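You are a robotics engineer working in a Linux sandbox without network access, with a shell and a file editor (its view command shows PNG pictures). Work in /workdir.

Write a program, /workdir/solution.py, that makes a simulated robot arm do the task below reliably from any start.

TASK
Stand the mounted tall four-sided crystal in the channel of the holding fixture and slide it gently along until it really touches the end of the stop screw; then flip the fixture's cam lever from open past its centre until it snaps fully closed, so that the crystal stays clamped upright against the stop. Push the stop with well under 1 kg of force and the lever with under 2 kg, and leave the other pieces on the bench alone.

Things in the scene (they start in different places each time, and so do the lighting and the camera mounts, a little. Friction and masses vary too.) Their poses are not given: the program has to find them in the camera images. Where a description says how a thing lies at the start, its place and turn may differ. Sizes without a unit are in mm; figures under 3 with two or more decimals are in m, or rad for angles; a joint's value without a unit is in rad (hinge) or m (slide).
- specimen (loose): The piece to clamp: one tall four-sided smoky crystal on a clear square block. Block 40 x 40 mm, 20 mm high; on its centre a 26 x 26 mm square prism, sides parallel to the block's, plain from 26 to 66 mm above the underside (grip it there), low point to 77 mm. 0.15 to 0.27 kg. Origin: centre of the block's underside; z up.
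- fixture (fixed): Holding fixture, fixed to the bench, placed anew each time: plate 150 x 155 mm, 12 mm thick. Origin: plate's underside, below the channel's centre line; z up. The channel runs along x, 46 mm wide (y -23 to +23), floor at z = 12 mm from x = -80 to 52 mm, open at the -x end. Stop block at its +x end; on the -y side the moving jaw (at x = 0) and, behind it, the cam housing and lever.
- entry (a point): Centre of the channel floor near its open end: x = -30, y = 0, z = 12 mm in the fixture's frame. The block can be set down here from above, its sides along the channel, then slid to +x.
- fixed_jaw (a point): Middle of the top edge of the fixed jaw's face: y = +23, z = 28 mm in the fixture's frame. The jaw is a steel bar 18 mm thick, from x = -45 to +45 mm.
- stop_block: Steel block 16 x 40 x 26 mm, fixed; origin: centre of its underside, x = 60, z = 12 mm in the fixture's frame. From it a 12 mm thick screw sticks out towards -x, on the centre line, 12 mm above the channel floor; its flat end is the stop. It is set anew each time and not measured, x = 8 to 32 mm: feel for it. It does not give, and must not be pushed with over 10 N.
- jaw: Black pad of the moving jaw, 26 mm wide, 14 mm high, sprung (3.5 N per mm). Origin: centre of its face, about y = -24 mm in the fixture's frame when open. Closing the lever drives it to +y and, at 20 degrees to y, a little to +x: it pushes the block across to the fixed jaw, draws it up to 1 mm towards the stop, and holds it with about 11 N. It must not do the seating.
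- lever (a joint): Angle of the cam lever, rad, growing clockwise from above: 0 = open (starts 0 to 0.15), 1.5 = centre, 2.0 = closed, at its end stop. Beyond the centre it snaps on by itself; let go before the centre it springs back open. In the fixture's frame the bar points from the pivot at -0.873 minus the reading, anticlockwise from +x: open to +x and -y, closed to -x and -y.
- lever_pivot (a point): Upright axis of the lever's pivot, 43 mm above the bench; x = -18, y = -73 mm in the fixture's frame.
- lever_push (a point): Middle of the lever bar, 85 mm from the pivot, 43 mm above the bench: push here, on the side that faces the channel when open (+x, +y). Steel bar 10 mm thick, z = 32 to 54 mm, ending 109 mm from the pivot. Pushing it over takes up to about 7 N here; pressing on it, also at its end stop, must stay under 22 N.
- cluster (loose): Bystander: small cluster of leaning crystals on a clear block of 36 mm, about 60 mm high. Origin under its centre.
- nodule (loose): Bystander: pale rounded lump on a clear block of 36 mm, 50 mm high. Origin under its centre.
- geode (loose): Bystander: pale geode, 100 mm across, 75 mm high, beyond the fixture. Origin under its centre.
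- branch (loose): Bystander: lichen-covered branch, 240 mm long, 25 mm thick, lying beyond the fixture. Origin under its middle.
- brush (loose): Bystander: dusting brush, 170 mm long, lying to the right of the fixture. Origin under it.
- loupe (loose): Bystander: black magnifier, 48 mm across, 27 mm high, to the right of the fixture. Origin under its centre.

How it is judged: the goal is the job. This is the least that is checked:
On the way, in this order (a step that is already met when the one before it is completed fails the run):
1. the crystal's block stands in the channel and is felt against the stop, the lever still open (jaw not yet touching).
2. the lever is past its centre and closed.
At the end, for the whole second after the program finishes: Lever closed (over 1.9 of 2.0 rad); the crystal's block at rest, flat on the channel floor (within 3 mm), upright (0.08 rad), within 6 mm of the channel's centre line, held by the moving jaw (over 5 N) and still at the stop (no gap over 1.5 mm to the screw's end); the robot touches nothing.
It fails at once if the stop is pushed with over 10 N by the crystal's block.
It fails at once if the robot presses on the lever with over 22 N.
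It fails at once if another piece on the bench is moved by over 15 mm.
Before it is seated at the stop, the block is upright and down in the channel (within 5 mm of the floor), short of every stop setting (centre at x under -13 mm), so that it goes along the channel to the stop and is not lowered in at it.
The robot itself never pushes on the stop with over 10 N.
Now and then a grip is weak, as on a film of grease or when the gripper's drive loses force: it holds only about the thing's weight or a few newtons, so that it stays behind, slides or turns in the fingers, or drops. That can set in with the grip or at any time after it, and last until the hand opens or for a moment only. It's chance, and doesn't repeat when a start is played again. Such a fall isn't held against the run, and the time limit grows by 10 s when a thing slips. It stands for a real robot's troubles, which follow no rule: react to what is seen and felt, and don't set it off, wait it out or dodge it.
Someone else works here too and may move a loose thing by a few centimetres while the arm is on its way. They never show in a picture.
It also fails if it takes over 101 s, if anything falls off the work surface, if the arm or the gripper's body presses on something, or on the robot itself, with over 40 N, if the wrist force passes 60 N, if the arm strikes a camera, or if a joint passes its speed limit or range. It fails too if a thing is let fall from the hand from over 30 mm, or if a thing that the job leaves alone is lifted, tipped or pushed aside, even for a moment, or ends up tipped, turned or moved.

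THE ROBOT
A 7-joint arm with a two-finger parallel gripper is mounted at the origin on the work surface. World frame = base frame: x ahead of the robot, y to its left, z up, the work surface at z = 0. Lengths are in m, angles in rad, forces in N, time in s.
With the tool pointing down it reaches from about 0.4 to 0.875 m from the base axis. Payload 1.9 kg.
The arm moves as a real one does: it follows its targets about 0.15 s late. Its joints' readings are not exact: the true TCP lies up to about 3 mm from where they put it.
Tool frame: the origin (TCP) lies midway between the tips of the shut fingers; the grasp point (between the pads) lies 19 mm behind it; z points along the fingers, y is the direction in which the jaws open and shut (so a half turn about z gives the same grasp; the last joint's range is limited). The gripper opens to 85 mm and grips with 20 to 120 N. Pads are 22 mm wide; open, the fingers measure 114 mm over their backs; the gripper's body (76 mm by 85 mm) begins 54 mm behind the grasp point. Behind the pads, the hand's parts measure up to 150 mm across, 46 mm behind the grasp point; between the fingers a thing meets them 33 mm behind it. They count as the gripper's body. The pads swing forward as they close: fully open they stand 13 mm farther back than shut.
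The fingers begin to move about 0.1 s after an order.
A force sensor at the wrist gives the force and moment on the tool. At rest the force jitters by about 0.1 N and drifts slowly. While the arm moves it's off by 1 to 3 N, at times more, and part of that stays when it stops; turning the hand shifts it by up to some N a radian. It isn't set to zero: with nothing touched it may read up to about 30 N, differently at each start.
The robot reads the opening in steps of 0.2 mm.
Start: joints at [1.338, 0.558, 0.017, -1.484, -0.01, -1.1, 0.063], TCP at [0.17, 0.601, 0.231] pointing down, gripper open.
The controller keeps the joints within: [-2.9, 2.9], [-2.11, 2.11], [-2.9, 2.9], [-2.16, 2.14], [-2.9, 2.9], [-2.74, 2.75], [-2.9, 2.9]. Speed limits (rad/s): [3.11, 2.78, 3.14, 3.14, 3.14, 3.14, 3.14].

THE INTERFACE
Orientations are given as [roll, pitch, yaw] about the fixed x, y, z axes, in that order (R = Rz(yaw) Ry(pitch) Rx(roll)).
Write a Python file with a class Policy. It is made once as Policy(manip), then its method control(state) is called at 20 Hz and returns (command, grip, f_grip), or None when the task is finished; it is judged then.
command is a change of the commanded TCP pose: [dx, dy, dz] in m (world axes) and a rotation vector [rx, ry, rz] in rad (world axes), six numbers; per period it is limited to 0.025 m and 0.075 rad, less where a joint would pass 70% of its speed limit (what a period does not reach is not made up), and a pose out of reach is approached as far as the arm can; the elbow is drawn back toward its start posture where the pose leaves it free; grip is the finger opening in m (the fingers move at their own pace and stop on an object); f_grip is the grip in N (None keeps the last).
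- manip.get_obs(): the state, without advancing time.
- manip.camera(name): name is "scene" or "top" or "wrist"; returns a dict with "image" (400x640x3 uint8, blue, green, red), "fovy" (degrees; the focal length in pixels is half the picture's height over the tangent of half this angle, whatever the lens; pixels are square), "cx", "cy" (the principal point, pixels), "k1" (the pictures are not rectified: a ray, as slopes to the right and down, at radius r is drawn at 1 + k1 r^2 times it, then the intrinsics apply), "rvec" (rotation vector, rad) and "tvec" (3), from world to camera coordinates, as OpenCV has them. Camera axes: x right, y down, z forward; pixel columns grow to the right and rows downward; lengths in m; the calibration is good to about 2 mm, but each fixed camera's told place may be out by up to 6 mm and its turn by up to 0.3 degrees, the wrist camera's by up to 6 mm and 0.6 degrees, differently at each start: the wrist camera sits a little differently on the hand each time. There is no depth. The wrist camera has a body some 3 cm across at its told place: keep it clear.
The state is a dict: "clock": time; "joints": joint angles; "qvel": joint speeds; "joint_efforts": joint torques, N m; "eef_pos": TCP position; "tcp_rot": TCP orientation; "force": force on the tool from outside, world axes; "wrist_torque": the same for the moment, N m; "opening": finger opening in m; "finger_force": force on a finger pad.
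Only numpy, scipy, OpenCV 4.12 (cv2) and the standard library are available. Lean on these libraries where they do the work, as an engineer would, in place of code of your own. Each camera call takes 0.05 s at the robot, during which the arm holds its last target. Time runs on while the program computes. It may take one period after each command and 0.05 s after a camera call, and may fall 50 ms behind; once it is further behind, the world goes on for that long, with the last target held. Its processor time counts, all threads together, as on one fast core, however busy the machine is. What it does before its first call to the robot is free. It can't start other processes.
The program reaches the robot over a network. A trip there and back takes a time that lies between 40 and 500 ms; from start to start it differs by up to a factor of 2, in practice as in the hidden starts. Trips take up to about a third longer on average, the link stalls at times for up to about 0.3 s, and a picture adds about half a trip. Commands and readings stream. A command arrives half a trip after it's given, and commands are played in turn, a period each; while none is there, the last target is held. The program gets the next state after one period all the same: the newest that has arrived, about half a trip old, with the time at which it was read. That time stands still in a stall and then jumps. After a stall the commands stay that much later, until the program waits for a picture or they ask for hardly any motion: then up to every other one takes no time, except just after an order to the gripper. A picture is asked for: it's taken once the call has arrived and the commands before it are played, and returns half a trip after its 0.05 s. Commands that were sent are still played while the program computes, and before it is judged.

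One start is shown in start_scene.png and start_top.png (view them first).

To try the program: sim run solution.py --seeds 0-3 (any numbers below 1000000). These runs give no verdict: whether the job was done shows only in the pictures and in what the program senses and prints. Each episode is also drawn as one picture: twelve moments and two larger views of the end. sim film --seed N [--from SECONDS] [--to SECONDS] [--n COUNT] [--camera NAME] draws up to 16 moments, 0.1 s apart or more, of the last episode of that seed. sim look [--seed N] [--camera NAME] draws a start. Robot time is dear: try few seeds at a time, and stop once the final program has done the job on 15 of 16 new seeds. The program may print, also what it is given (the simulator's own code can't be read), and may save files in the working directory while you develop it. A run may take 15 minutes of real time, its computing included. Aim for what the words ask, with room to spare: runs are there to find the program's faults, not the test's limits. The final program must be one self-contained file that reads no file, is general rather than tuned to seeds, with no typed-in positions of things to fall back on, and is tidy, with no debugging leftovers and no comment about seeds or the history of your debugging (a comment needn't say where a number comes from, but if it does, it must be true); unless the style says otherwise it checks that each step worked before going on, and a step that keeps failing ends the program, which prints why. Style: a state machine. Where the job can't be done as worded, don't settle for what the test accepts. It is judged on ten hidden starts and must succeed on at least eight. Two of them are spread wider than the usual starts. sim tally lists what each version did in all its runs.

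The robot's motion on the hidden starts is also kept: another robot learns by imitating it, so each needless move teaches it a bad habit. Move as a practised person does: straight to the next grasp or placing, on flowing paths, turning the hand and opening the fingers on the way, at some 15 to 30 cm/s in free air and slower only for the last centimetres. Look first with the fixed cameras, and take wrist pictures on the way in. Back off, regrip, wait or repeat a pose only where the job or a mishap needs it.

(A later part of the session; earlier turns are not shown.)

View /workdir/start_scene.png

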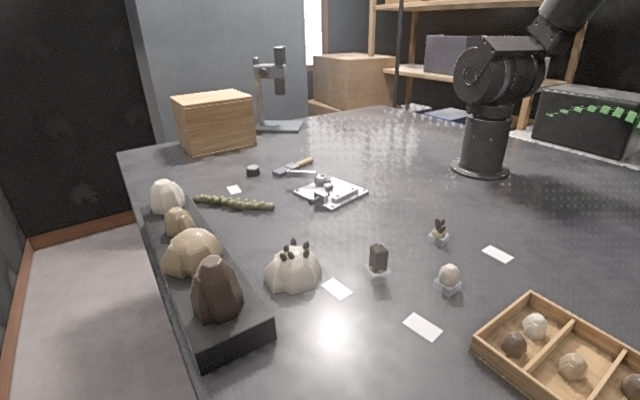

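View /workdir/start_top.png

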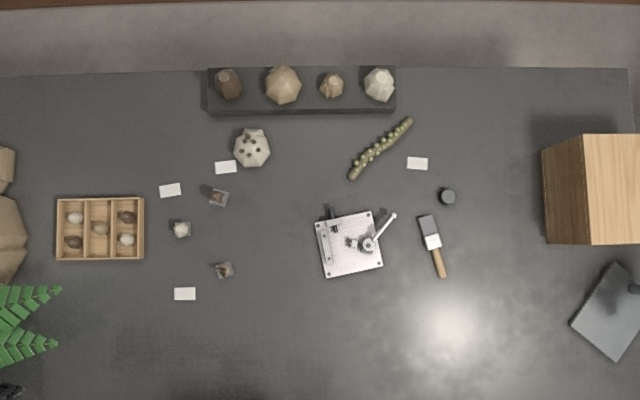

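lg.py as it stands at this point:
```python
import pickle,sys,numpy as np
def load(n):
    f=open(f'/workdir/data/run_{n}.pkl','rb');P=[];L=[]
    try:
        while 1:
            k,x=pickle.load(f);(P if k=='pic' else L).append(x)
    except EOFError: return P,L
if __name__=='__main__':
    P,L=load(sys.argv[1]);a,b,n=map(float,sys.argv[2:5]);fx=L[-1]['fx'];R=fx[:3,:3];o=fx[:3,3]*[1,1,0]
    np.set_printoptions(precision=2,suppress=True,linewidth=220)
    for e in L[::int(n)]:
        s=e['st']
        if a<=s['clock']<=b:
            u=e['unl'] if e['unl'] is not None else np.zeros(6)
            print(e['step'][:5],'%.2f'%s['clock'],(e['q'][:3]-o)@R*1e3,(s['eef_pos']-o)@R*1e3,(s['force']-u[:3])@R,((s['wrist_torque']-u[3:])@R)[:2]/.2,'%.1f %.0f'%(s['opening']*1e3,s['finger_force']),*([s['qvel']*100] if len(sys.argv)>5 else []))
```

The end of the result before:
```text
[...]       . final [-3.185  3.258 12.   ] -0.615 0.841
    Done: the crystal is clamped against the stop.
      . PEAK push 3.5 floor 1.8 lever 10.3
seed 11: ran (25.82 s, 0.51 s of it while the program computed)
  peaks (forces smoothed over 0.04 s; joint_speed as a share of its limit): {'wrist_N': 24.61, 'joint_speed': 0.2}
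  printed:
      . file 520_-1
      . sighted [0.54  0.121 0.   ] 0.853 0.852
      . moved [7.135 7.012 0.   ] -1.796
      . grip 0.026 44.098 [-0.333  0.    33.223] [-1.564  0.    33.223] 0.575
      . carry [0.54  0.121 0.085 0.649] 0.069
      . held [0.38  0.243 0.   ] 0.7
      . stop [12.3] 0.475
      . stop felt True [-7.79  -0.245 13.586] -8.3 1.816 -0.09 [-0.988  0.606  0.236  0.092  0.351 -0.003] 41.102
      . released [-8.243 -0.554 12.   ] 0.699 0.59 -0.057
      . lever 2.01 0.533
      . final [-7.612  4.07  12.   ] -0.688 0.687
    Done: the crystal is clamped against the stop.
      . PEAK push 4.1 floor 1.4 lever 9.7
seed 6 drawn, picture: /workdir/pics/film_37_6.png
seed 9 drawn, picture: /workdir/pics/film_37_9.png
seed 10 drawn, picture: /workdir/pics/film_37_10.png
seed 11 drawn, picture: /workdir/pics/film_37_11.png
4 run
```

```bash
cd /workdir; python3 - <<'E'
from lg import *
import subprocess
for n,step,a,b,k in(('495_-3','slide',1,9,2),('520_-1','slide',1,10,3)):
    P,L=load(n);t=[e['st']['clock'] for e in L if e['step']==step][0]
    print(n,step);print(subprocess.run(['python3','lg.py',n,str(t+a),str(t+b),str(k),'v'],capture_output=True,text=True).stdout)
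E
```

View /workdir/pics/film_37_10.png

```text
495_-3 slide
slide 10.29 [-29.53  -1.24  69.1 ] [-31.75  -5.15  85.26] [ 0.31 -0.3  -0.08] [0.01 0.  ] 25.5 39 [ 0.07  0.14 -0.15 -0.17  0.06  0.15 -0.02]
slide 10.40 [-29.14  -0.55  61.56] [-31.79  -5.18  85.25] [-0.02 -0.32  0.22] [ 0.01 -0.  ] 25.5 39 [-0.   -0.04 -0.21 -0.25  0.12  0.17 -0.05]
slide 10.47 [-29.11  -0.5   55.39] [-31.75  -5.19  85.24] [ 0.22 -0.36 -0.01] [-0.03 -0.03] 25.5 39 [-0.05 -0.15 -0.01 -0.28  0.15  1.   -0.22]
slide 10.48 [-29.07  -0.5   51.59] [-31.75  -5.21  85.24] [ 0.11 -0.06  0.07] [0.02 0.01] 25.5 39 [-0.01 -0.08  0.11 -0.26  0.31  0.88 -0.07]
slide 10.64 [-28.41  -0.5   49.63] [-30.61  -5.16  84.9 ] [-0.31 -1.38  0.58] [-0.02  0.09] 25.5 39 [-0.01  3.26 -0.07 -0.04  1.75  6.99  1.17]
slide 10.76 [-26.61  -0.5   48.86] [-29.29  -5.63  80.05] [-0.24 -1.77 -0.15] [ 0.01 -0.01] 25.5 39 [-1.15 13.88  0.19 -0.72  3.61 13.06  1.13]
slide 10.88 [-24.19  -0.5   48.68] [-29.54  -4.43  71.43] [ 0.27 -1.31 -0.04] [-0.05  0.09] 25.5 39 [-1.3  12.46  6.74 -1.24  3.24 10.53  0.08]
slide 10.97 [-21.73  -0.5   48.54] [-29.17  -2.43  65.41] [ 0.14 -1.06  0.11] [ 0.16 -0.05] 25.5 39 [-2.41 11.63  6.79 -2.28  3.7  14.67 -0.16]
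slide 11.02 [-19.27  -0.5   48.4 ] [-29.03  -1.72  62.1 ] [-0.41 -0.26  0.31] [ 0.07 -0.01] 25.5 39 [-3.03 11.5   6.39 -2.65  3.66 14.13 -0.04]
slide 11.18 [-16.8   -0.5   48.27] [-29.32  -0.91  52.99] [ 1.03 -0.91 -0.58] [-0.03 -0.05] 25.5 39 [-2.28  6.81  3.28 -1.14  1.6   7.6  -2.17]
slide 11.29 [-14.34  -0.5   48.13] [-28.99  -0.79  50.15] [ 0.14 -0.81  0.3 ] [-0.02 -0.11] 25.5 39 [-1.48  3.42  1.63  0.04  0.22  2.32 -0.79]
slide 11.40 [-11.88  -0.5   47.99] [-29.42  -0.91  48.57] [ 0.01 -0.48  0.06] [-0.01 -0.02] 25.5 39 [-1.34  2.63  0.96 -0.04 -0.04  0.05  0.08]
slide 11.47 [-9.42 -0.5  47.85] [-29.84  -1.14  47.62] [-0.1  -0.53  0.44] [ 0.02 -0.07] 25.5 39 [-1.54  2.51  0.72  0.03  0.05 -0.03  0.07]
slide 11.57 [-6.96 -0.5  47.71] [-26.37  -0.9   47.39] [ 0.64 -1.34 -0.43] [-0.03 -0.1 ] 25.5 39 [-1.58  2.52  0.91  9.84  0.06 -0.48 -0.37]
slide 11.69 [-4.5  -0.5  47.57] [-21.5   -0.04  47.81] [ 1.35 -0.92  0.06] [ 0.   -0.01] 25.5 39 [-1.56  2.63  1.04  8.16  0.07 -4.63 -0.02]
slide 11.76 [-2.04 -0.5  47.43] [-19.45   0.34  47.82] [0.77 0.03 0.27] [ 0.05 -0.06] 25.5 39 [-1.92  2.54  1.03  7.43 -0.13 -4.3   2.16]
slide 11.89 [ 0.4 -0.5 47.3] [-15.63   0.35  47.84] [-0.12 -0.85  0.17] [-0.01 -0.01] 25.5 39 [-1.84  2.56  1.36  6.8  -4.7  -3.84  1.77]
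slide 11.99 [ 2.41 -0.5  47.16] [-12.89   0.12  47.84] [-0.15 -1.14  0.05] [-0.05  0.03] 25.5 39 [-1.77  2.29  1.56  6.59 -3.73 -3.66  1.81]
slide 12.10 [ 3.66 -0.5  47.02] [-10.05  -0.04  47.78] [-0.22 -0.8  -0.04] [ 0.02 -0.03] 25.5 39 [-1.95  2.43  1.56  6.23 -3.08 -3.63  1.94]
slide 12.20 [ 4.49 -0.5  46.89] [-7.49 -0.1  47.68] [ 0.14 -0.62  0.13] [-0.03 -0.01] 25.5 39 [-2.17  2.37  1.82  5.97 -3.04 -3.35  2.14]
slide 12.22 [ 5.29 -0.5  46.76] [-6.86 -0.12 47.66] [ 0.07 -0.49  0.1 ] [-0.09  0.03] 25.5 39 [-2.07  2.49  1.74  6.16 -3.22 -3.39  1.94]
slide 12.38 [ 6.01 -0.5  46.64] [-3.11 -0.2  47.49] [ 0.36 -0.51  0.15] [-0.1   0.02] 25.5 39 [-2.29  2.22  2.02  5.91 -2.92 -3.31  2.29]
slide 12.48 [ 6.41 -0.5  46.57] [-0.43 -0.23 47.36] [ 0.34 -0.25  0.03] [-0.11 -0.01] 25.5 39 [-2.35  2.24  1.88  5.53 -2.87 -2.99  2.28]
slide 12.57 [ 6.49 -0.5  46.56] [ 1.57 -0.25 47.22] [ 0.22 -0.71  0.09] [ 0.01 -0.1 ] 25.5 39 [-2.2   1.76  1.95  4.48 -2.7  -2.29  2.2 ]
slide 12.66 [ 6.49 -0.5  46.56] [ 2.83 -0.26 47.08] [ 0.24 -0.88  0.02] [ 0.03 -0.15] 25.5 39 [-1.52  1.09  1.63  2.68 -1.96 -1.43  1.74]
slide 12.80 [ 6.49 -0.5  46.56] [ 4.15 -0.29 46.96] [-0.27 -0.7  -0.27] [ 0.03 -0.12] 25.5 39 [-1.75  0.54  1.7   1.72 -2.03 -0.65  1.98]
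slide 12.90 [ 6.57 -0.5  46.56] [ 5.02 -0.24 46.89] [-0.07 -0.24 -0.38] [ 0.05 -0.07] 25.5 39 [-1.55  0.57  1.82  1.55 -2.35 -0.83  1.92]
slide 12.97 [ 6.65 -0.5  46.56] [ 5.61 -0.25 46.79] [ 0.37 -0.61 -0.11] [ 0.04 -0.09] 25.5 39 [-1.4   0.54  1.92  1.2  -2.27 -0.42  2.01]
slide 13.10 [ 6.73 -0.5  46.56] [ 6.33 -0.26 46.64] [ 0.31 -0.8  -0.32] [ 0.02 -0.07] 25.5 39 [-1.49  0.12  1.87  0.09 -2.27 -0.08  1.75]
slide 13.19 [ 6.81 -0.5  46.56] [ 6.47 -0.27 46.53] [ 0.14 -0.42 -0.5 ] [ 0.   -0.05] 25.5 39 [-1.12  0.09  1.72  0.22 -2.03  0.07  1.56]
slide 13.28 [ 6.89 -0.5  46.56] [ 6.59 -0.27 46.41] [ 0.33 -0.82 -0.24] [-0.05 -0.07] 25.5 39 [-1.15 -0.09  1.5   0.02 -2.07  0.01  1.71]
slide 13.33 [ 6.97 -0.5  46.56] [ 6.64 -0.23 46.33] [ 0.38 -0.9  -0.36] [ 0.05 -0.1 ] 25.5 39 [-1.13 -0.08  1.73 -0.07 -1.86 -0.05  1.63]
slide 13.50 [ 7.06 -0.5  46.56] [ 6.82 -0.22 46.13] [ 0.07 -0.67 -0.39] [ 0.05 -0.09] 25.5 39 [-1.23 -0.03  1.64  0.15 -1.57  0.1   1.83]
slide 13.60 [ 7.14 -0.5  46.56] [ 6.93 -0.2  46.01] [ 0.35 -0.77 -0.3 ] [ 0.02 -0.06] 25.5 39 [-1.14 -0.03  1.55  0.1  -1.8  -0.21  1.51]
slide 13.70 [ 7.22 -0.5  46.56] [ 7.06 -0.2  45.91] [ 0.14 -0.87 -0.36] [-0.04 -0.11] 25.5 39 [-1.08 -0.04  1.52  0.05 -1.74 -0.2   1.76]
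slide 13.80 [ 7.3  -0.5  46.56] [ 7.14 -0.19 45.78] [ 0.22 -0.96 -0.11] [-0.02 -0.07] 25.5 39 [-1.02 -0.01  1.49  0.07 -1.71  0.13  1.4 ]
slide 13.87 [ 7.38 -0.5  46.56] [ 7.25 -0.21 45.73] [ 0.43 -1.02 -0.1 ] [ 0.   -0.07] 25.5 39 [-0.86 -0.17  1.49 -0.05 -1.76 -0.    1.43]
slide 14.01 [ 7.46 -0.5  46.56] [ 7.44 -0.16 45.69] [ 0.27 -0.88 -0.49] [-0.04 -0.06] 25.5 39 [-0.98 -0.95  1.17  0.14 -1.95 -0.01  1.39]
slide 14.11 [ 7.54 -0.5  46.56] [ 7.89 -0.06 46.28] [-0.23 -0.58 -0.01] [ 0.04 -0.04] 25.5 39 [-0.96 -1.74  1.31 -0.07 -1.82 -0.04  1.47]
slide 14.19 [ 7.62 -0.5  46.56] [ 8.36  0.   46.78] [-0.14 -0.31 -0.11] [0.   0.16] 25.5 39 [-0.97 -1.25  1.37  0.18 -1.43  2.29  1.35]
slide 14.29 [ 7.71 -0.5  46.56] [ 9.07  0.04 47.1 ] [ 0.08 -0.49 -0.07] [0.04 0.01] 25.5 39 [-0.68 -0.53  1.28 -0.04 -1.49  0.42  1.28]
slide 14.40 [ 7.79 -0.5  46.56] [ 9.46  0.07 47.24] [ 0.07 -0.5  -0.31] [ 0.01 -0.06] 25.5 39 [-0.68 -0.34  1.23  0.13 -1.59  0.23  1.37]
slide 14.43 [ 7.83 -0.5  46.56] [ 9.5   0.06 47.22] [ 0.26 -0.33  0.21] [ 0.06 -0.2 ] 25.5 39 [-1.09 -0.33  1.19 -0.48 -1.56  0.96  1.54]
slide 14.51 [ 7.91 -0.5  46.56] [ 8.44 -0.09 46.87] [-0.1  -0.39  0.01] [0.02 0.09] 25.5 39 [-0.88 -0.14  1.39 -2.4  -1.35 -0.21  1.38]
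slide 14.59 [ 7.95 -0.5  46.56] [ 7.84 -0.23 46.7 ] [ 0.22 -0.4   0.1 ] [0.01 0.02] 25.5 39 [-0.72 -0.04  1.14 -0.57 -1.57  0.17  1.03]
slide 14.59 [ 7.95 -0.5  46.56] [ 7.84 -0.23 46.7 ] [ 0.22 -0.4   0.1 ] [0.01 0.02] 25.5 39 [-0.72 -0.04  1.14 -0.57 -1.57  0.17  1.03]
slide 14.90 [ 8.03 -0.5  46.56] [ 7.98 -0.26 46.62] [-0.28 -0.25  0.39] [-0.02  0.1 ] 25.5 39 [-0.64 -0.31  1.12 -0.11 -1.43  0.13  1.25]
slide 14.97 [ 8.11 -0.5  46.56] [ 7.96 -0.27 46.61] [ 0.03 -0.68  0.12] [-0.06  0.01] 25.5 39 [-0.86 -0.23  1.23 -0.14 -0.97 -0.16  1.01]
slide 15.09 [ 8.19 -0.5  46.56] [ 7.98 -0.24 46.61] [ 0.21 -0.65  0.34] [ 0.03 -0.01] 25.5 39 [-0.37 -0.01  0.33 -0.16 -0.32 -0.13  0.68]
slide 15.18 [ 8.27 -0.5  46.56] [ 7.96 -0.3  46.59] [-0.08 -0.65  0.05] [-0.05  0.02] 25.5 39 [-0.74 -0.19  0.73 -0.23 -0.88 -0.21  0.97]
slide 15.28 [ 8.35 -0.5  46.56] [ 7.94 -0.28 46.58] [-0.02 -0.47  0.15] [-0.06 -0.01] 25.5 39 [-0.51 -0.2   1.11 -0.16 -0.94 -0.06  1.03]
slide 15.38 [ 8.44 -0.5  46.56] [ 7.98 -0.26 46.6 ] [ 0.09 -0.58  0.3 ] [-0.02  0.  ] 25.5 39 [-0.78 -0.25  0.94 -0.26 -1.68  0.08  1.15]
slide 15.50 [ 8.52 -0.5  46.56] [ 7.92 -0.28 46.58] [ 0.29 -0.6   0.16] [-0.03 -0.  ] 25.5 39 [-0.8  -0.36  1.07 -0.29 -1.32  0.16  1.05]
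slide 15.57 [ 8.6  -0.5  46.56] [ 7.91 -0.28 46.6 ] [ 0.11 -0.48  0.21] [-0.01 -0.  ] 25.5 39 [-0.76 -0.21  1.09 -0.07 -1.15 -0.25  1.03]
slide 15.69 [ 8.68 -0.5  46.56] [ 8.33 -0.27 46.61] [ 0.07 -0.51  0.49] [-0.04  0.03] 25.5 39 [-0.63 -0.06  0.92 -0.19 -1.01  0.04  1.1 ]
slide 15.80 [ 8.76 -0.5  46.56] [ 8.35 -0.29 46.59] [ 0.36 -0.45  0.16] [-0.02  0.01] 25.5 39 [-0.56 -0.14  0.94 -0.06 -1.34  0.2   1.25]
slide 15.90 [ 8.84 -0.5  46.56] [ 8.41 -0.29 46.58] [ 0.19 -0.4  -0.16] [ 0.02 -0.03] 25.5 39 [-0.54 -0.13  1.09 -0.25 -1.15  0.04  1.21]
slide 16.00 [ 8.92 -0.5  46.56] [ 8.48 -0.27 46.58] [ 0.35 -0.55  0.01] [ 0.   -0.02] 25.5 39 [-0.63 -0.32  0.86  0.05 -1.47  0.22  1.16]
slide 16.02 [ 8.96 -0.5  46.56] [ 8.5  -0.29 46.6 ] [ 0.3  -0.32  0.1 ] [-0.03 -0.  ] 25.5 39 [-0.71 -0.13  0.85 -0.13 -1.3   0.09  1.07]
slide 16.12 [ 9.04 -0.5  46.56] [ 8.56 -0.27 46.59] [ 0.19 -0.56  0.16] [ 0.02 -0.03] 25.5 39 [-0.6  -0.04  0.98 -0.01 -1.22 -0.09  1.  ]
slide 16.31 [ 9.13 -0.5  46.56] [ 8.69 -0.27 46.61] [ 0.02 -0.42  0.17] [ 0.04 -0.09] 25.5 39 [-0.73 -0.25  1.02 -0.14 -1.22 -0.03  1.1 ]
slide 16.39 [ 9.21 -0.5  46.56] [ 8.73 -0.27 46.59] [ 0.13 -0.65  0.  ] [-0.03 -0.03] 25.5 39 [-0.48 -0.24  0.86 -0.04 -1.19 -0.19  1.21]
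slide 16.49 [ 9.29 -0.5  46.56] [ 8.81 -0.28 46.6 ] [ 0.11 -0.47  0.22] [-0.01  0.  ] 25.5 39 [-0.57 -0.18  0.89 -0.02 -0.81  0.12  0.96]
slide 16.59 [ 9.37 -0.5  46.56] [ 8.84 -0.28 46.57] [ 0.28 -0.41 -0.14] [-0.05 -0.05] 25.5 39 [-0.53 -0.1   0.95 -0.04 -1.2  -0.05  0.93]
slide 16.69 [ 9.45 -0.5  46.56] [ 8.93 -0.27 46.58] [ 0.56 -0.71 -0.14] [-0.01 -0.11] 25.5 39 [-0.74  0.08  0.77 -0.34 -1.03  0.17  0.93]
slide 16.79 [ 9.53 -0.5  46.56] [ 8.97 -0.27 46.59] [ 0.53 -0.36 -0.03] [-0.03 -0.05] 25.5 39 [-0.52 -0.25  0.89  0.05 -1.02  0.05  0.71]
slide 16.90 [ 9.61 -0.5  46.56] [ 9.02 -0.29 46.59] [ 0.35 -0.73  0.19] [-0.03 -0.09] 25.5 39 [-0.52 -0.05  0.71 -0.07 -1.05  0.17  0.9 ]
slide 17.00 [ 9.69 -0.5  46.56] [ 9.11 -0.27 46.61] [ 0.33 -0.62 -0.1 ] [-0.07 -0.05] 25.5 39 [-0.33 -0.29  0.74  0.12 -0.94  0.09  1.  ]
slide 17.05 [ 9.77 -0.5  46.56] [ 9.13 -0.28 46.59] [ 0.28 -0.56  0.09] [ 0.   -0.05] 25.5 39 [-0.76 -0.18  1.04 -0.17 -0.86 -0.06  0.74]
slide 17.05 [ 9.77 -0.5  46.56] [ 9.13 -0.28 46.59] [ 0.28 -0.56  0.09] [ 0.   -0.05] 25.5 39 [-0.76 -0.18  1.04 -0.17 -0.86 -0.06  0.74]
slide 17.30 [ 9.86 -0.5  46.56] [ 9.34 -0.27 46.59] [-0.37 -0.37  0.19] [-0.03  0.19] 25.5 39 [-0.77 -0.13  0.68 -0.08 -0.81  1.12  0.62]
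slide 17.38 [ 9.94 -0.5  46.56] [ 9.63 -0.28 46.58] [-0.45 -0.42  0.54] [-0.03  0.9 ] 25.5 39 [-0.62 -0.02  0.56  0.06 -0.9  -0.12  0.86]
relea 17.48 [ 9.94 -0.5  46.56] [ 9.69 -0.27 46.58] [-2.05 -0.39  1.25] [0.07 2.55] 25.5 39 [-0.5  -0.24  0.63  0.23 -0.86 -0.13  0.69]
relea 17.60 [ 9.94 -0.5  46.56] [ 9.75 -0.28 46.59] [-4.3  -0.52  2.35] [0.07 4.54] 25.5 40 [-0.49 -0.12  0.69 -0.04 -0.84 -0.3   0.79]
relea 17.69 [ 9.94 -0.5  46.56] [ 9.79 -0.27 46.59] [-6.04 -0.25  3.36] [0.06 6.14] 25.5 40 [-0.4  -0.22  0.72  0.02 -0.98 -0.19  0.88]
flip 17.77 [ 9.94 -0.5  46.72] [ 9.7  -0.32 46.54] [-1.63  0.27 -1.35] [0.43 2.08] 25.5 40 [-0.59  0.19  0.92 -0.9  -1.04  0.39  0.71]

520_-1 slide
slide 10.30 [-28.95  -0.53  61.82] [-34.66  -2.87  85.77] [0.85 0.36 0.07] [ 0.   -0.12] 25.5 41 [ 0.15 -0.07  0.05 -0.33  0.19  0.04 -0.15]
slide 10.49 [-28.9   -0.5   53.47] [-34.44  -3.93  85.58] [ 0.59  0.99 -0.34] [0.06 0.06] 25.5 41 [-2.67 -0.09  0.07 -0.56 -0.12  2.66  2.37]
slide 10.62 [-28.4   -0.5   49.88] [-32.22  -4.81  84.66] [ 0.4  -0.38  0.39] [-0.21 -0.  ] 25.5 41 [-5.89  4.06  9.37 -0.    0.15  8.72  2.15]
slide 10.78 [-26.3   -0.5   48.91] [-30.2   -1.15  72.66] [-0.43 -0.19 -1.17] [-0.04 -0.01] 25.5 41 [-7.47 16.04 12.53 -0.09 -4.27 14.35  0.75]
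slide 10.94 [-23.71  -0.5   48.59] [-28.29  -0.29  59.65] [ 1.32  0.29 -1.27] [ 0.06 -0.14] 25.5 41 [-6.36 10.14  9.12 -4.14 -1.61 13.09  0.63]
slide 11.09 [-21.11  -0.5   48.27] [-28.94  -0.51  52.35] [ 0.3  -0.22 -0.52] [-0.04  0.04] 25.5 41 [-4.24  3.59  5.95 -2.06 -2.54  7.35  1.75]
slide 11.25 [-18.52  -0.5   47.95] [-27.95  -0.4   49.73] [ 0.7  -0.03 -0.51] [ 0.08 -0.05] 25.5 41 [-3.69  1.13  4.27  0.12 -4.08  1.15  2.89]
slide 11.38 [-15.94  -0.5   47.64] [-27.84  -0.93  48.56] [ 0.51  0.49 -0.23] [-0.03 -0.01] 25.5 41 [-3.16  1.03  3.21  0.11 -3.54  0.03  2.59]
slide 11.50 [-13.89  -0.5   47.36] [-27.76  -1.6   47.7 ] [ 0.52  0.42 -0.41] [ 0.04 -0.03] 25.5 41 [-3.66  1.04  3.57  0.01 -4.64  0.03  3.24]
slide 11.68 [-12.6   -0.5   47.16] [-22.84  -1.11  47.5 ] [ 1.02  0.5  -0.73] [ 0.03 -0.14] 25.5 41 [-3.79  0.99  3.56  6.19 -4.88  0.12  3.59]
slide 11.81 [-11.41  -0.5   46.96] [-19.37  -0.68  47.66] [0.86 0.43 0.13] [0.03 0.01] 25.5 41 [-3.82  1.17  3.91  4.43 -4.79 -3.4   3.43]
slide 11.97 [-10.68  -0.5   46.84] [-16.28  -0.44  47.5 ] [ 0.45  0.55 -0.16] [ 0.03 -0.08] 25.5 41 [-3.72  0.95  3.76  3.55 -5.03 -1.87  3.59]
slide 12.13 [-10.6   -0.5   46.82] [-14.06  -0.36  47.29] [ 0.71  0.65 -0.05] [-0.01  0.02] 25.5 41 [-3.2   0.11  3.14  1.56 -4.25 -0.86  3.29]
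slide 12.27 [-10.6   -0.5   46.82] [-12.83  -0.32  47.2 ] [ 0.62  0.39 -0.14] [-0.01 -0.05] 25.5 41 [-2.81  0.24  3.82  0.89 -4.14 -0.22  3.35]
slide 12.39 [-10.47  -0.5   46.82] [-11.82  -0.26  47.05] [ 0.77  0.1  -0.52] [ 0.02 -0.01] 25.5 41 [-2.82  0.02  3.69  1.1  -4.37 -0.25  3.22]
slide 12.57 [-10.34  -0.5   46.82] [-10.85  -0.31  46.69] [ 0.62  0.29 -0.46] [-0.03  0.02] 25.5 41 [-2.49  0.01  3.39 -0.11 -3.99  0.09  3.34]
slide 12.73 [-10.22  -0.5   46.82] [-10.56  -0.24  46.25] [ 0.67  0.19 -0.68] [ 0.02 -0.02] 25.5 41 [-1.99 -0.05  3.16 -0.09 -3.43  0.09  3.04]
slide 12.88 [-10.09  -0.5   46.82] [-10.32  -0.12  45.84] [ 0.86  0.51 -0.36] [ 0.03 -0.02] 25.5 41 [-1.83 -0.11  2.74 -0.11 -3.39  0.01  2.94]
slide 12.97 [-10.    -0.5   46.82] [-10.14  -0.08  45.65] [ 0.54  0.65 -0.52] [ 0.   -0.01] 25.5 41 [-1.99  0.03  2.98 -0.08 -3.42 -0.02  2.97]
slide 13.11 [-9.88 -0.5  46.82] [-9.64  0.1  45.91] [ 0.33  0.38 -0.11] [-0.01 -0.01] 25.5 41 [-1.8  -1.89  2.74 -0.21 -2.94  0.07  2.66]
slide 13.32 [-9.75 -0.5  46.82] [-7.4   0.71 47.61] [ 0.46  0.42 -0.41] [ 0.06 -0.04] 25.5 41 [-1.72 -1.48  2.3  -0.21 -3.    1.3   2.36]
slide 13.47 [-9.62 -0.5  46.82] [-9.07  0.1  47.19] [ 0.41  0.41 -0.61] [-0.   -0.02] 25.5 41 [-1.47 -0.59  2.02 -1.89 -2.24  0.64  2.09]
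slide 13.62 [-9.5  -0.5  46.82] [-9.48 -0.11 46.98] [ 0.25  0.46 -0.66] [ 0.   -0.03] 25.5 41 [-1.43 -0.46  2.19 -0.97 -2.81  0.65  2.18]
slide 13.72 [-9.37 -0.5  46.82] [-9.59 -0.14 46.95] [ 0.62  0.35 -0.47] [-0.01 -0.04] 25.5 41 [-1.56 -0.62  2.09 -0.97 -2.75  0.4   2.23]
slide 13.94 [-9.24 -0.5  46.82] [-9.61 -0.23 46.9 ] [ 0.62  0.39 -0.6 ] [-0.02 -0.03] 25.5 41 [-1.54 -0.42  2.01 -0.59 -2.38  0.34  2.08]
slide 14.09 [-9.12 -0.5  46.82] [-9.52 -0.23 46.89] [ 0.62  0.54 -0.38] [-0.01  0.02] 25.5 41 [-1.35 -0.53  1.91 -0.42 -2.42  0.34  2.32]
slide 14.24 [-8.99 -0.5  46.82] [-9.42 -0.26 46.87] [ 0.55  0.51 -0.35] [-0.03  0.01] 25.5 41 [-1.3  -0.42  1.97 -0.34 -2.37  0.31  2.01]
slide 14.37 [-8.86 -0.5  46.82] [-9.33 -0.24 46.87] [ 0.61  0.37 -0.49] [ 0.01 -0.02] 25.5 41 [-1.28 -0.45  2.03 -0.45 -2.15  0.17  2.05]
slide 14.53 [-8.74 -0.5  46.82] [-9.19 -0.26 46.87] [ 0.62  0.38 -0.12] [ 0.03 -0.07] 25.5 41 [-1.14 -0.12  1.78 -0.17 -2.04  0.12  1.93]
slide 14.61 [-8.65 -0.5  46.82] [-9.12 -0.24 46.87] [ 0.28  0.63 -0.34] [ 0.02 -0.04] 25.5 41 [-1.17 -0.46  1.6  -0.23 -2.11  0.    1.84]
slide 14.83 [-8.52 -0.5  46.82] [-8.92 -0.24 46.89] [ 0.45  0.43 -0.15] [ 0.03 -0.02] 25.5 41 [-1.18 -0.39  1.63 -0.56 -1.93  0.22  1.76]
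slide 14.97 [-8.4  -0.5  46.82] [-8.8  -0.28 46.88] [ 0.9   0.42 -0.21] [-0.   -0.04] 25.5 41 [-1.08 -0.14  1.59 -0.37 -1.67  0.3   1.46]
slide 15.11 [-8.27 -0.5  46.82] [-8.7  -0.27 46.87] [ 0.63  0.44 -0.03] [-0.01 -0.03] 25.5 41 [-1.3  -0.25  1.56 -0.21 -1.83  0.05  1.5 ]
slide 15.28 [-8.23 -0.5  46.82] [-8.58 -0.25 46.87] [ 0.66  0.48 -0.23] [ 0.02 -0.05] 25.5 41 [-0.93 -0.35  1.34 -0.38 -1.75  0.21  1.39]
slide 15.40 [-8.1  -0.5  46.82] [-8.5  -0.27 46.87] [ 0.7   0.32 -0.2 ] [-0.05 -0.06] 25.5 41 [-0.99 -0.27  1.26 -0.06 -1.7  -0.05  1.26]
slide 15.58 [-7.97 -0.5  46.82] [-8.37 -0.24 46.88] [ 0.44  0.61 -0.11] [ 0.03 -0.01] 25.5 41 [-0.48 -0.26  0.69 -0.15 -1.14  0.08  1.04]
slide 15.72 [-7.85 -0.5  46.82] [-8.29 -0.27 46.86] [0.54 0.4  0.14] [-0.02 -0.11] 25.5 41 [-0.95 -0.26  1.29 -0.14 -1.53  0.04  1.19]
slide 15.88 [-7.72 -0.5  46.82] [-8.19 -0.27 46.87] [ 0.66  0.2  -0.04] [-0.02 -0.05] 25.5 41 [-0.86 -0.36  1.42 -0.44 -1.63  0.37  1.33]
slide 16.04 [-7.59 -0.5  46.82] [-8.08 -0.24 46.89] [ 0.56  0.64 -0.29] [ 0.04 -0.02] 25.5 41 [-0.66 -0.37  1.33 -0.19 -1.45 -0.02  1.13]
slide 16.16 [-7.47 -0.5  46.82] [-7.97 -0.25 46.88] [ 0.69  0.53 -0.08] [-0.02 -0.05] 25.5 41 [-0.84 -0.27  1.25 -0.18 -1.28  0.03  1.01]
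slide 16.34 [-7.34 -0.5  46.82] [-7.83 -0.27 46.87] [ 0.95  0.36 -0.49] [ 0.04 -0.  ] 25.5 41 [-0.86 -0.21  1.13 -0.36 -1.34 -0.06  1.12]
slide 16.49 [-7.21 -0.5  46.82] [-7.71 -0.26 46.88] [ 0.85  0.13 -0.51] [0.02 0.01] 25.5 41 [-0.67 -0.09  1.06 -0.18 -1.1  -0.04  1.14]
slide 16.64 [-7.09 -0.5  46.82] [-7.59 -0.26 46.87] [ 0.62  0.63 -0.21] [-0.02 -0.04] 25.5 41 [-0.79 -0.05  1.11 -0.   -1.13 -0.07  1.03]
slide 16.76 [-6.96 -0.5  46.82] [-7.48 -0.24 46.87] [ 0.21  0.35 -0.41] [ 0.02 -0.02] 25.5 41 [-0.73 -0.22  0.72 -0.17 -1.19  0.18  1.2 ]
slide 16.94 [-6.83 -0.5  46.82] [-7.34 -0.25 46.88] [ 0.8   0.44 -0.35] [-0.06 -0.06] 25.5 41 [-0.78 -0.12  0.88 -0.24 -1.   -0.15  0.99]
slide 17.08 [-6.71 -0.5  46.82] [-7.23 -0.24 46.86] [ 0.52  0.29 -0.6 ] [ 0.   -0.02] 25.5 41 [-0.77 -0.18  0.98 -0.3  -1.03  0.04  0.94]
slide 17.23 [-6.58 -0.5  46.82] [-7.1  -0.24 46.86] [ 0.43  0.04 -0.32] [-0.   -0.07] 25.5 41 [-0.75 -0.07  0.96 -0.07 -1.37  0.19  0.81]
slide 17.30 [-6.49 -0.5  46.82] [-7.05 -0.27 46.87] [ 0.43  0.21 -0.37] [0.01 0.02] 25.5 41 [-0.68 -0.22  0.88 -0.28 -1.12  0.04  0.96]
slide 17.48 [-6.37 -0.5  46.82] [-6.86 -0.24 46.88] [ 0.57  0.2  -0.51] [ 0.04 -0.  ] 25.5 41 [-0.75 -0.19  0.88  0.12 -1.02 -0.06  0.74]
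slide 17.68 [-6.24 -0.5  46.82] [-6.73 -0.24 46.86] [ 0.5   0.29 -0.53] [-0.    0.37] 25.5 41 [-0.59 -0.27  1.08 -0.29 -0.87  0.03  0.71]
slide 17.84 [-6.16 -0.5  46.82] [-6.71 -0.25 46.82] [-0.35  0.14 -0.37] [0.03 1.17] 25.5 41 [-0.64 -0.03  0.76 -0.25 -0.95 -0.23  0.69]
relea 17.98 [-6.16 -0.5  46.82] [-6.68 -0.24 46.81] [-1.19  0.26  0.21] [0.05 1.97] 25.5 41 [-0.68 -0.34  0.7  -0.19 -0.73  0.05  0.89]
relea 18.13 [-6.16 -0.5  46.82] [-6.65 -0.26 46.8 ] [-2.21  0.3   0.79] [0.09 3.16] 25.5 41 [-0.55 -0.19  0.53 -0.16 -0.74  0.14  0.71]
flip 18.27 [-6.16 -0.5  46.99] [-6.63 -0.26 46.78] [-4.13  0.07  0.25] [0.13 4.46] 25.5 41 [-0.61 -0.21  0.85 -0.13 -0.56 -0.1   0.7 ]
flip 19.22 [-6.16 -0.5  53.08] [-5.85 -0.23 46.95] [ 0.06  0.   -0.06] [0.01 0.  ] 48.0 0 [-0.12 -0.07  0.03 -0.06  0.05 -0.03 -0.05]
```

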